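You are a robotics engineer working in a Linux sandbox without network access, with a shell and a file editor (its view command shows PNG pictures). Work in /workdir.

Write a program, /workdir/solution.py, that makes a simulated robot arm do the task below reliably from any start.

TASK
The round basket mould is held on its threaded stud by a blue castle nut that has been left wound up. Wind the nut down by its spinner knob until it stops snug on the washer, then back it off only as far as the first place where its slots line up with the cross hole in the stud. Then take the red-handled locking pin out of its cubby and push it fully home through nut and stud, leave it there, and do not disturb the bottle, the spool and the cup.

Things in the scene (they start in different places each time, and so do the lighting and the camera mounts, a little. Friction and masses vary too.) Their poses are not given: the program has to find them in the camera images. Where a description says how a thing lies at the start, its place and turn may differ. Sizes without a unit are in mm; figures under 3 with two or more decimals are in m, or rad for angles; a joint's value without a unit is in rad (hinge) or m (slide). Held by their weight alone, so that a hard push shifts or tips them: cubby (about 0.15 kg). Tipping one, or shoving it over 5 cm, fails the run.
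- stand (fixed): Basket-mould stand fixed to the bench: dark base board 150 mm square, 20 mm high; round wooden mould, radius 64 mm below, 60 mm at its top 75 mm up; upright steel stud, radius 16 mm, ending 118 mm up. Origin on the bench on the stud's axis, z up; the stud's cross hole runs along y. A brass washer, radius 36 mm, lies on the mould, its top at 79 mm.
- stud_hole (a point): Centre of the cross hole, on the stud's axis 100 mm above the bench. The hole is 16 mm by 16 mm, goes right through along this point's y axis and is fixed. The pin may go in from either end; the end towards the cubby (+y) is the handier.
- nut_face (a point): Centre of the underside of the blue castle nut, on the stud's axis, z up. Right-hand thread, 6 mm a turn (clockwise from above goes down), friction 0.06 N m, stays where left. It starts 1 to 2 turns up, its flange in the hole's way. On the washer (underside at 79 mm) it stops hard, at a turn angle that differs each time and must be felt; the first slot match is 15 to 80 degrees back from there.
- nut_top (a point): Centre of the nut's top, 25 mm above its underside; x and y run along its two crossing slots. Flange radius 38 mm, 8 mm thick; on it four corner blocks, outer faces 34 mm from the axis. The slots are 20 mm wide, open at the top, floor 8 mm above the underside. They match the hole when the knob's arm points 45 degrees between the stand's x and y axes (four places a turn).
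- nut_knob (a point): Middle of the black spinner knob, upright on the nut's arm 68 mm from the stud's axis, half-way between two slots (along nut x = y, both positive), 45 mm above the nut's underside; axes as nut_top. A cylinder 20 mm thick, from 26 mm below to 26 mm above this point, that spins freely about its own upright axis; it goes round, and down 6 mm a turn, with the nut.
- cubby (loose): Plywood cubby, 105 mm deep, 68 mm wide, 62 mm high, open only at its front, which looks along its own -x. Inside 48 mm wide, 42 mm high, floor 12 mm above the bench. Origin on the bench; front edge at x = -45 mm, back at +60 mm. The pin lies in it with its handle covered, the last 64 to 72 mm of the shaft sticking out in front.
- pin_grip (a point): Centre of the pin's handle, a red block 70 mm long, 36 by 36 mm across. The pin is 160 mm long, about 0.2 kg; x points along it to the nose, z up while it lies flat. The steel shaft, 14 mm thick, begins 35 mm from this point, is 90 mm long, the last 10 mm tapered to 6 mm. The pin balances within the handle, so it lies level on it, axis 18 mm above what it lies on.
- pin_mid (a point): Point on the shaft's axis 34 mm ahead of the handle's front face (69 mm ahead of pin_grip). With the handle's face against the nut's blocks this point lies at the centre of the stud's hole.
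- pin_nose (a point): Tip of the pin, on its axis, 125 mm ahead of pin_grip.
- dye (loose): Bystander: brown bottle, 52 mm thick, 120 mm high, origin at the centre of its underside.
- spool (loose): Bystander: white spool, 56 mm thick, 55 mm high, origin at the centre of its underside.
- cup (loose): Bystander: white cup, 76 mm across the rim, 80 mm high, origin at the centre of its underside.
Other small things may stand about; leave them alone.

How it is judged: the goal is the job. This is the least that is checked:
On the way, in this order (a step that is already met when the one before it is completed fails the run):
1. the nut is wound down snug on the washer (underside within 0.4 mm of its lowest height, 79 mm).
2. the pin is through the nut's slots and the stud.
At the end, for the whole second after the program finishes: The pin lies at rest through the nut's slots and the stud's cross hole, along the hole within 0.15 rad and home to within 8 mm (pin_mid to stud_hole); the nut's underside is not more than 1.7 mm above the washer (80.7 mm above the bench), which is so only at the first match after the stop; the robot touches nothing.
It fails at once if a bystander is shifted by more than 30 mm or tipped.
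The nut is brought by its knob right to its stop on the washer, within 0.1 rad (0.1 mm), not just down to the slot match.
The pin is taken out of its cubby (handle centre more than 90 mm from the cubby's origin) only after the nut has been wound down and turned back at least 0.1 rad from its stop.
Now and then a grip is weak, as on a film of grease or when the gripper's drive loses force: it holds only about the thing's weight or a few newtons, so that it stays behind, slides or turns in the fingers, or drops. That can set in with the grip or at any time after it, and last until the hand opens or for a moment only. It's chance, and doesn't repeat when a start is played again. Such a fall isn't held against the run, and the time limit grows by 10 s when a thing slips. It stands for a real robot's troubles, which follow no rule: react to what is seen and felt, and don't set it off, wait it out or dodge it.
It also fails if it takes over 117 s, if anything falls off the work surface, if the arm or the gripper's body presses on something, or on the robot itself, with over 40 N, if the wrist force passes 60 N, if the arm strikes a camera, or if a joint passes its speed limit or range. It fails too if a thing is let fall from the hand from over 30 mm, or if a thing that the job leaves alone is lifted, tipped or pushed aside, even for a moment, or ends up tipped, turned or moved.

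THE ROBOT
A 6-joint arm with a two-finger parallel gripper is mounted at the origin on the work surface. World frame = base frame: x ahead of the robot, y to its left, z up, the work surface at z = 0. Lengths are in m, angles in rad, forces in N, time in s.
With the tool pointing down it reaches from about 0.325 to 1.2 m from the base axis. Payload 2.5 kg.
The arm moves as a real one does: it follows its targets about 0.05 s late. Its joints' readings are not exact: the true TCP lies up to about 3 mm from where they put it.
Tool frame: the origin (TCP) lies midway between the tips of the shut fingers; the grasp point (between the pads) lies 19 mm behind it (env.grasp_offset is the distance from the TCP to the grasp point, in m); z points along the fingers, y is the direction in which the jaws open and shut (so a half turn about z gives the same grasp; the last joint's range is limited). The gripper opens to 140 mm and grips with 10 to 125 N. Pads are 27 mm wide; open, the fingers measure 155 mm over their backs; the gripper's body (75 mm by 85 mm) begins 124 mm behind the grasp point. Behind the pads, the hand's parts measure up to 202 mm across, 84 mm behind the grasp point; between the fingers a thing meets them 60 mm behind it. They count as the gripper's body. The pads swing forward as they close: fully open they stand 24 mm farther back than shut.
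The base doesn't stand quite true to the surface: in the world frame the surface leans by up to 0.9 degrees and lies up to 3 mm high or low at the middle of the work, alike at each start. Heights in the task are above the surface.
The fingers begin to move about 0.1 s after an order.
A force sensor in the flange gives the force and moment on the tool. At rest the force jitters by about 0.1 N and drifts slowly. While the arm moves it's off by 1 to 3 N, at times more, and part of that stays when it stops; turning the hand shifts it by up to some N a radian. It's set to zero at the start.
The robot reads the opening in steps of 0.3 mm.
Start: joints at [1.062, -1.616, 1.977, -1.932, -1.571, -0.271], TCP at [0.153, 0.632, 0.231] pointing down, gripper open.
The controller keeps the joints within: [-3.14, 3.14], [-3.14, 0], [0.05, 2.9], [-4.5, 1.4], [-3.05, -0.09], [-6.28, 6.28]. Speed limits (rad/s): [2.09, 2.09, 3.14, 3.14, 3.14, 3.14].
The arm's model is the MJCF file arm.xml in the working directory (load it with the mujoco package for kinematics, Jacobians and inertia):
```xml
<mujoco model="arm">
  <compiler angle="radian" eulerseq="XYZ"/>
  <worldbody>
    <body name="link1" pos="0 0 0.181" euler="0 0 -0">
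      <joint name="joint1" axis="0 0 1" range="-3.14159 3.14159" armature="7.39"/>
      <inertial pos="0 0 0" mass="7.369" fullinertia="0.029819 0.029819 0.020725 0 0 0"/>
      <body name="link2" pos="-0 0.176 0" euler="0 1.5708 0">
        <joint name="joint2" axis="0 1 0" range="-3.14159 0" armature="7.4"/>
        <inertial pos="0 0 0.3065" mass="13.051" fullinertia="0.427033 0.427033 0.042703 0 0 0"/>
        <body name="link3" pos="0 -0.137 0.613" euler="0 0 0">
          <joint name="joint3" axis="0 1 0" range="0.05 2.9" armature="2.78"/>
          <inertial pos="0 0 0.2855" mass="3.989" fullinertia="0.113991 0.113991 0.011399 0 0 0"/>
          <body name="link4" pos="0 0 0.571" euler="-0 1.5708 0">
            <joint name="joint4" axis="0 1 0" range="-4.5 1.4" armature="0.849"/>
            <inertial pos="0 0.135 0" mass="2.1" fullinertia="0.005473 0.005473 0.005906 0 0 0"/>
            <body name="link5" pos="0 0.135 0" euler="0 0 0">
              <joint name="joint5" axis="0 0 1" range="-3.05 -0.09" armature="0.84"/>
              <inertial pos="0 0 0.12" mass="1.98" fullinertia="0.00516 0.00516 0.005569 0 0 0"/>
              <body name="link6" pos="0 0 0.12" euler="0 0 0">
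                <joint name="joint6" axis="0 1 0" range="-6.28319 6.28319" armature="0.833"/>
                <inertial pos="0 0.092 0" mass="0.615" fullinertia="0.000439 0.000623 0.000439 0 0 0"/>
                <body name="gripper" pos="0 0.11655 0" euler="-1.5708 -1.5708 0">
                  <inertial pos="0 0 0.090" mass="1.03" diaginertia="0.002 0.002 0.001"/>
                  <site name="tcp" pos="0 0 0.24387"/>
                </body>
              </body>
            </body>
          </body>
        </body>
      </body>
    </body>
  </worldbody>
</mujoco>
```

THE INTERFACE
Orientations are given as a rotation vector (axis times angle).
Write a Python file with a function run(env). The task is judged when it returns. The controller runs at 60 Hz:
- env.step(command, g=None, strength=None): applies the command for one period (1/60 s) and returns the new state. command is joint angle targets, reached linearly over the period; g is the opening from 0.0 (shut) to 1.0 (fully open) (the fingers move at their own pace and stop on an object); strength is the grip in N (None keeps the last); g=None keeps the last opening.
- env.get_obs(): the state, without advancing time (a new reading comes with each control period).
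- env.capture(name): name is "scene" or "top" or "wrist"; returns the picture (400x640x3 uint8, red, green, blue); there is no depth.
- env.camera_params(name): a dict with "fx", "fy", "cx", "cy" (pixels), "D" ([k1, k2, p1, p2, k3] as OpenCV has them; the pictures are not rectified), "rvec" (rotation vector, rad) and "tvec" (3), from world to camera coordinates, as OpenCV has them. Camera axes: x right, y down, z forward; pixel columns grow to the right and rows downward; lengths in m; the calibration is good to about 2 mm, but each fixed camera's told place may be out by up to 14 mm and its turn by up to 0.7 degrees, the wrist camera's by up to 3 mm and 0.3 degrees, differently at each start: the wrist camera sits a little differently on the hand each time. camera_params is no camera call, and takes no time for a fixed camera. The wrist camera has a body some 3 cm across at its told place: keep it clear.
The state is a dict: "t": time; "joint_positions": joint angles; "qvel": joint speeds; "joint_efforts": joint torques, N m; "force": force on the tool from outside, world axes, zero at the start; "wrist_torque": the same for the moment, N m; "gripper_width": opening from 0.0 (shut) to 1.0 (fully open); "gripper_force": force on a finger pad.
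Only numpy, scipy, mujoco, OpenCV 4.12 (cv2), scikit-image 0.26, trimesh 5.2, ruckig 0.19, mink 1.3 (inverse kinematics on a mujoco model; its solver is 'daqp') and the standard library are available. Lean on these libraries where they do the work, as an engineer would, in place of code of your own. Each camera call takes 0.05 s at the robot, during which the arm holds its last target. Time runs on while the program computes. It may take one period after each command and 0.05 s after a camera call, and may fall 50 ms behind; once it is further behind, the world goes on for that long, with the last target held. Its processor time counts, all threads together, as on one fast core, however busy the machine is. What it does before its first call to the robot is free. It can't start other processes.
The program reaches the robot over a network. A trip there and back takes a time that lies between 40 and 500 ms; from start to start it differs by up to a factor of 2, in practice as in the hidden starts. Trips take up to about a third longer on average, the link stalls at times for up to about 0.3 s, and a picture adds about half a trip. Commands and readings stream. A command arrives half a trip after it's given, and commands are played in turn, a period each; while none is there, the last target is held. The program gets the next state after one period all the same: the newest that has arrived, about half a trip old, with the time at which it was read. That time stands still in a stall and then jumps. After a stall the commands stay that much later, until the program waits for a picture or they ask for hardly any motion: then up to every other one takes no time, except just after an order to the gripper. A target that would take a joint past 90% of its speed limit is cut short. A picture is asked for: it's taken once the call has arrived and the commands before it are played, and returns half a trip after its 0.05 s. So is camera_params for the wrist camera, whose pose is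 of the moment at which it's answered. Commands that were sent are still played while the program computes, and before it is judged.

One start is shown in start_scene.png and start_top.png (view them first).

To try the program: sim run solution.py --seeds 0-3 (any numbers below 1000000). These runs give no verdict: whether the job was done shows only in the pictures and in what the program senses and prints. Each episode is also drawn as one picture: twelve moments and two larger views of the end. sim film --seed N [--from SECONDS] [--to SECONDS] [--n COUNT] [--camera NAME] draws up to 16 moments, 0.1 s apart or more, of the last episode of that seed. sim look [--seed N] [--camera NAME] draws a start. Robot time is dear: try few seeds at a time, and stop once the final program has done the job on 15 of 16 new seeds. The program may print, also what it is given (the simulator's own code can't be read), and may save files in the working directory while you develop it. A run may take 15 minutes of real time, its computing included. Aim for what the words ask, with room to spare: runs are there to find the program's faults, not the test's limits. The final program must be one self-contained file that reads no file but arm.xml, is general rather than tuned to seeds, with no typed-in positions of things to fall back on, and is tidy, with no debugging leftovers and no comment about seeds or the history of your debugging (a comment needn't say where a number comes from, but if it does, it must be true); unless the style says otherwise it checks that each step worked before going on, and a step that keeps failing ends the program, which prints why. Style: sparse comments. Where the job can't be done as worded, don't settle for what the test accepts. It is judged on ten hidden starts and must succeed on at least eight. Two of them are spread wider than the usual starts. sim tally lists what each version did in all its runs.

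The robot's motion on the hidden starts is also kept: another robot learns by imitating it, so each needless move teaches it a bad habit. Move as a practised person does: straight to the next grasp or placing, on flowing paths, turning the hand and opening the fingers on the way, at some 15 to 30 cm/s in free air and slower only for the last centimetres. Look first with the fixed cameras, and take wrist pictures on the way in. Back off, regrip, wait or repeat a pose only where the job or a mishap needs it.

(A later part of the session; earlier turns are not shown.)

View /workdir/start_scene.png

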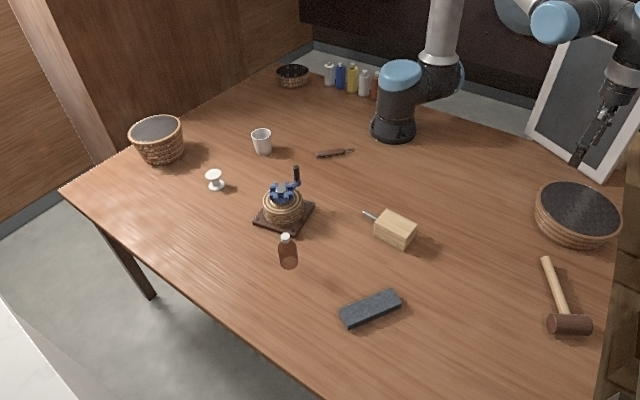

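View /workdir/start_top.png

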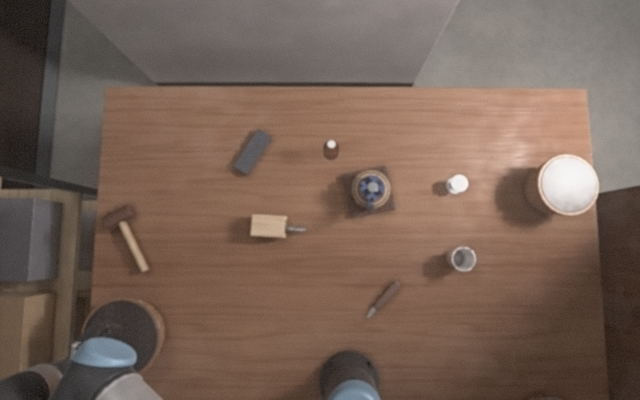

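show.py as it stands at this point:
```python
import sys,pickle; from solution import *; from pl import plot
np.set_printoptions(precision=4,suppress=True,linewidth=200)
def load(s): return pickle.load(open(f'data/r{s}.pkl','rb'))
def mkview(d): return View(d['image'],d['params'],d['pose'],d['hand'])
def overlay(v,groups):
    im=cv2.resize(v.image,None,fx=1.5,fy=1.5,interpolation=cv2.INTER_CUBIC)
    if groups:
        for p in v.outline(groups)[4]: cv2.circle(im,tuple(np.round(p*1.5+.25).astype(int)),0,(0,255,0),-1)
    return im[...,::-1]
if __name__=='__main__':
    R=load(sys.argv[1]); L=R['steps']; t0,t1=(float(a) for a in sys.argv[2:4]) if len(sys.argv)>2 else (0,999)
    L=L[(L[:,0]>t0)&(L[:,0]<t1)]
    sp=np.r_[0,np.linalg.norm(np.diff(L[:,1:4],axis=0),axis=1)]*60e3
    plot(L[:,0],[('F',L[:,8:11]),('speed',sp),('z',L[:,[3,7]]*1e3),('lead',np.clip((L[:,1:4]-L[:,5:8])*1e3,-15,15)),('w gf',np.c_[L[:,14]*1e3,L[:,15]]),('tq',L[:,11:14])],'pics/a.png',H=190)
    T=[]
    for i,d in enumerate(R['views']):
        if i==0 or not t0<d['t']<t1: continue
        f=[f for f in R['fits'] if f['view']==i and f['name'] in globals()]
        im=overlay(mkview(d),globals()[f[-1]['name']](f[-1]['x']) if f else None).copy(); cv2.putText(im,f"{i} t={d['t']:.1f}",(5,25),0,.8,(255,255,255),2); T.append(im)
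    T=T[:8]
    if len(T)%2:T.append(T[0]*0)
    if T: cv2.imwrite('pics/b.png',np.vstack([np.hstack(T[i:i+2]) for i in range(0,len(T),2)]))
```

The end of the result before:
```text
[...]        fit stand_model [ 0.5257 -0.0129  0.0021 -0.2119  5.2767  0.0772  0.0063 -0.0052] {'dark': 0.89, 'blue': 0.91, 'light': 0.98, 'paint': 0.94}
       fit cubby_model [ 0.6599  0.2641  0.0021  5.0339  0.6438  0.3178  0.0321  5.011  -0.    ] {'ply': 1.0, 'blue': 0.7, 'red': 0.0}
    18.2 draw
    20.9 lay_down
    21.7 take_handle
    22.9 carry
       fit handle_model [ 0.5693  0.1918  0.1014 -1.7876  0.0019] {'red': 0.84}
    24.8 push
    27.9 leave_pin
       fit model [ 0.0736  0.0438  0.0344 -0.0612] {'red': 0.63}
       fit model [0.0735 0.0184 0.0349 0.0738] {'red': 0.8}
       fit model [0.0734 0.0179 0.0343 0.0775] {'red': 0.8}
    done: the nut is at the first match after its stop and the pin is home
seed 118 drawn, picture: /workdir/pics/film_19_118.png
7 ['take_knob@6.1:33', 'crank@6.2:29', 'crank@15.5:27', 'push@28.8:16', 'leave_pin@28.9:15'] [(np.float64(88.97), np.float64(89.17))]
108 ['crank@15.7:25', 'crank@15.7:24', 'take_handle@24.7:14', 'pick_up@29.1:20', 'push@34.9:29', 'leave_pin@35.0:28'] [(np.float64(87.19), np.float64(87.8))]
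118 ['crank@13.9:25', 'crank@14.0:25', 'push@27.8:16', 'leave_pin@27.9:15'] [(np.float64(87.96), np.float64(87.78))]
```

```bash
cd /workdir; python show.py 108 20 38
```

View /workdir/pics/film_18_108.png

View /workdir/pics/a.png

View /workdir/pics/b.png

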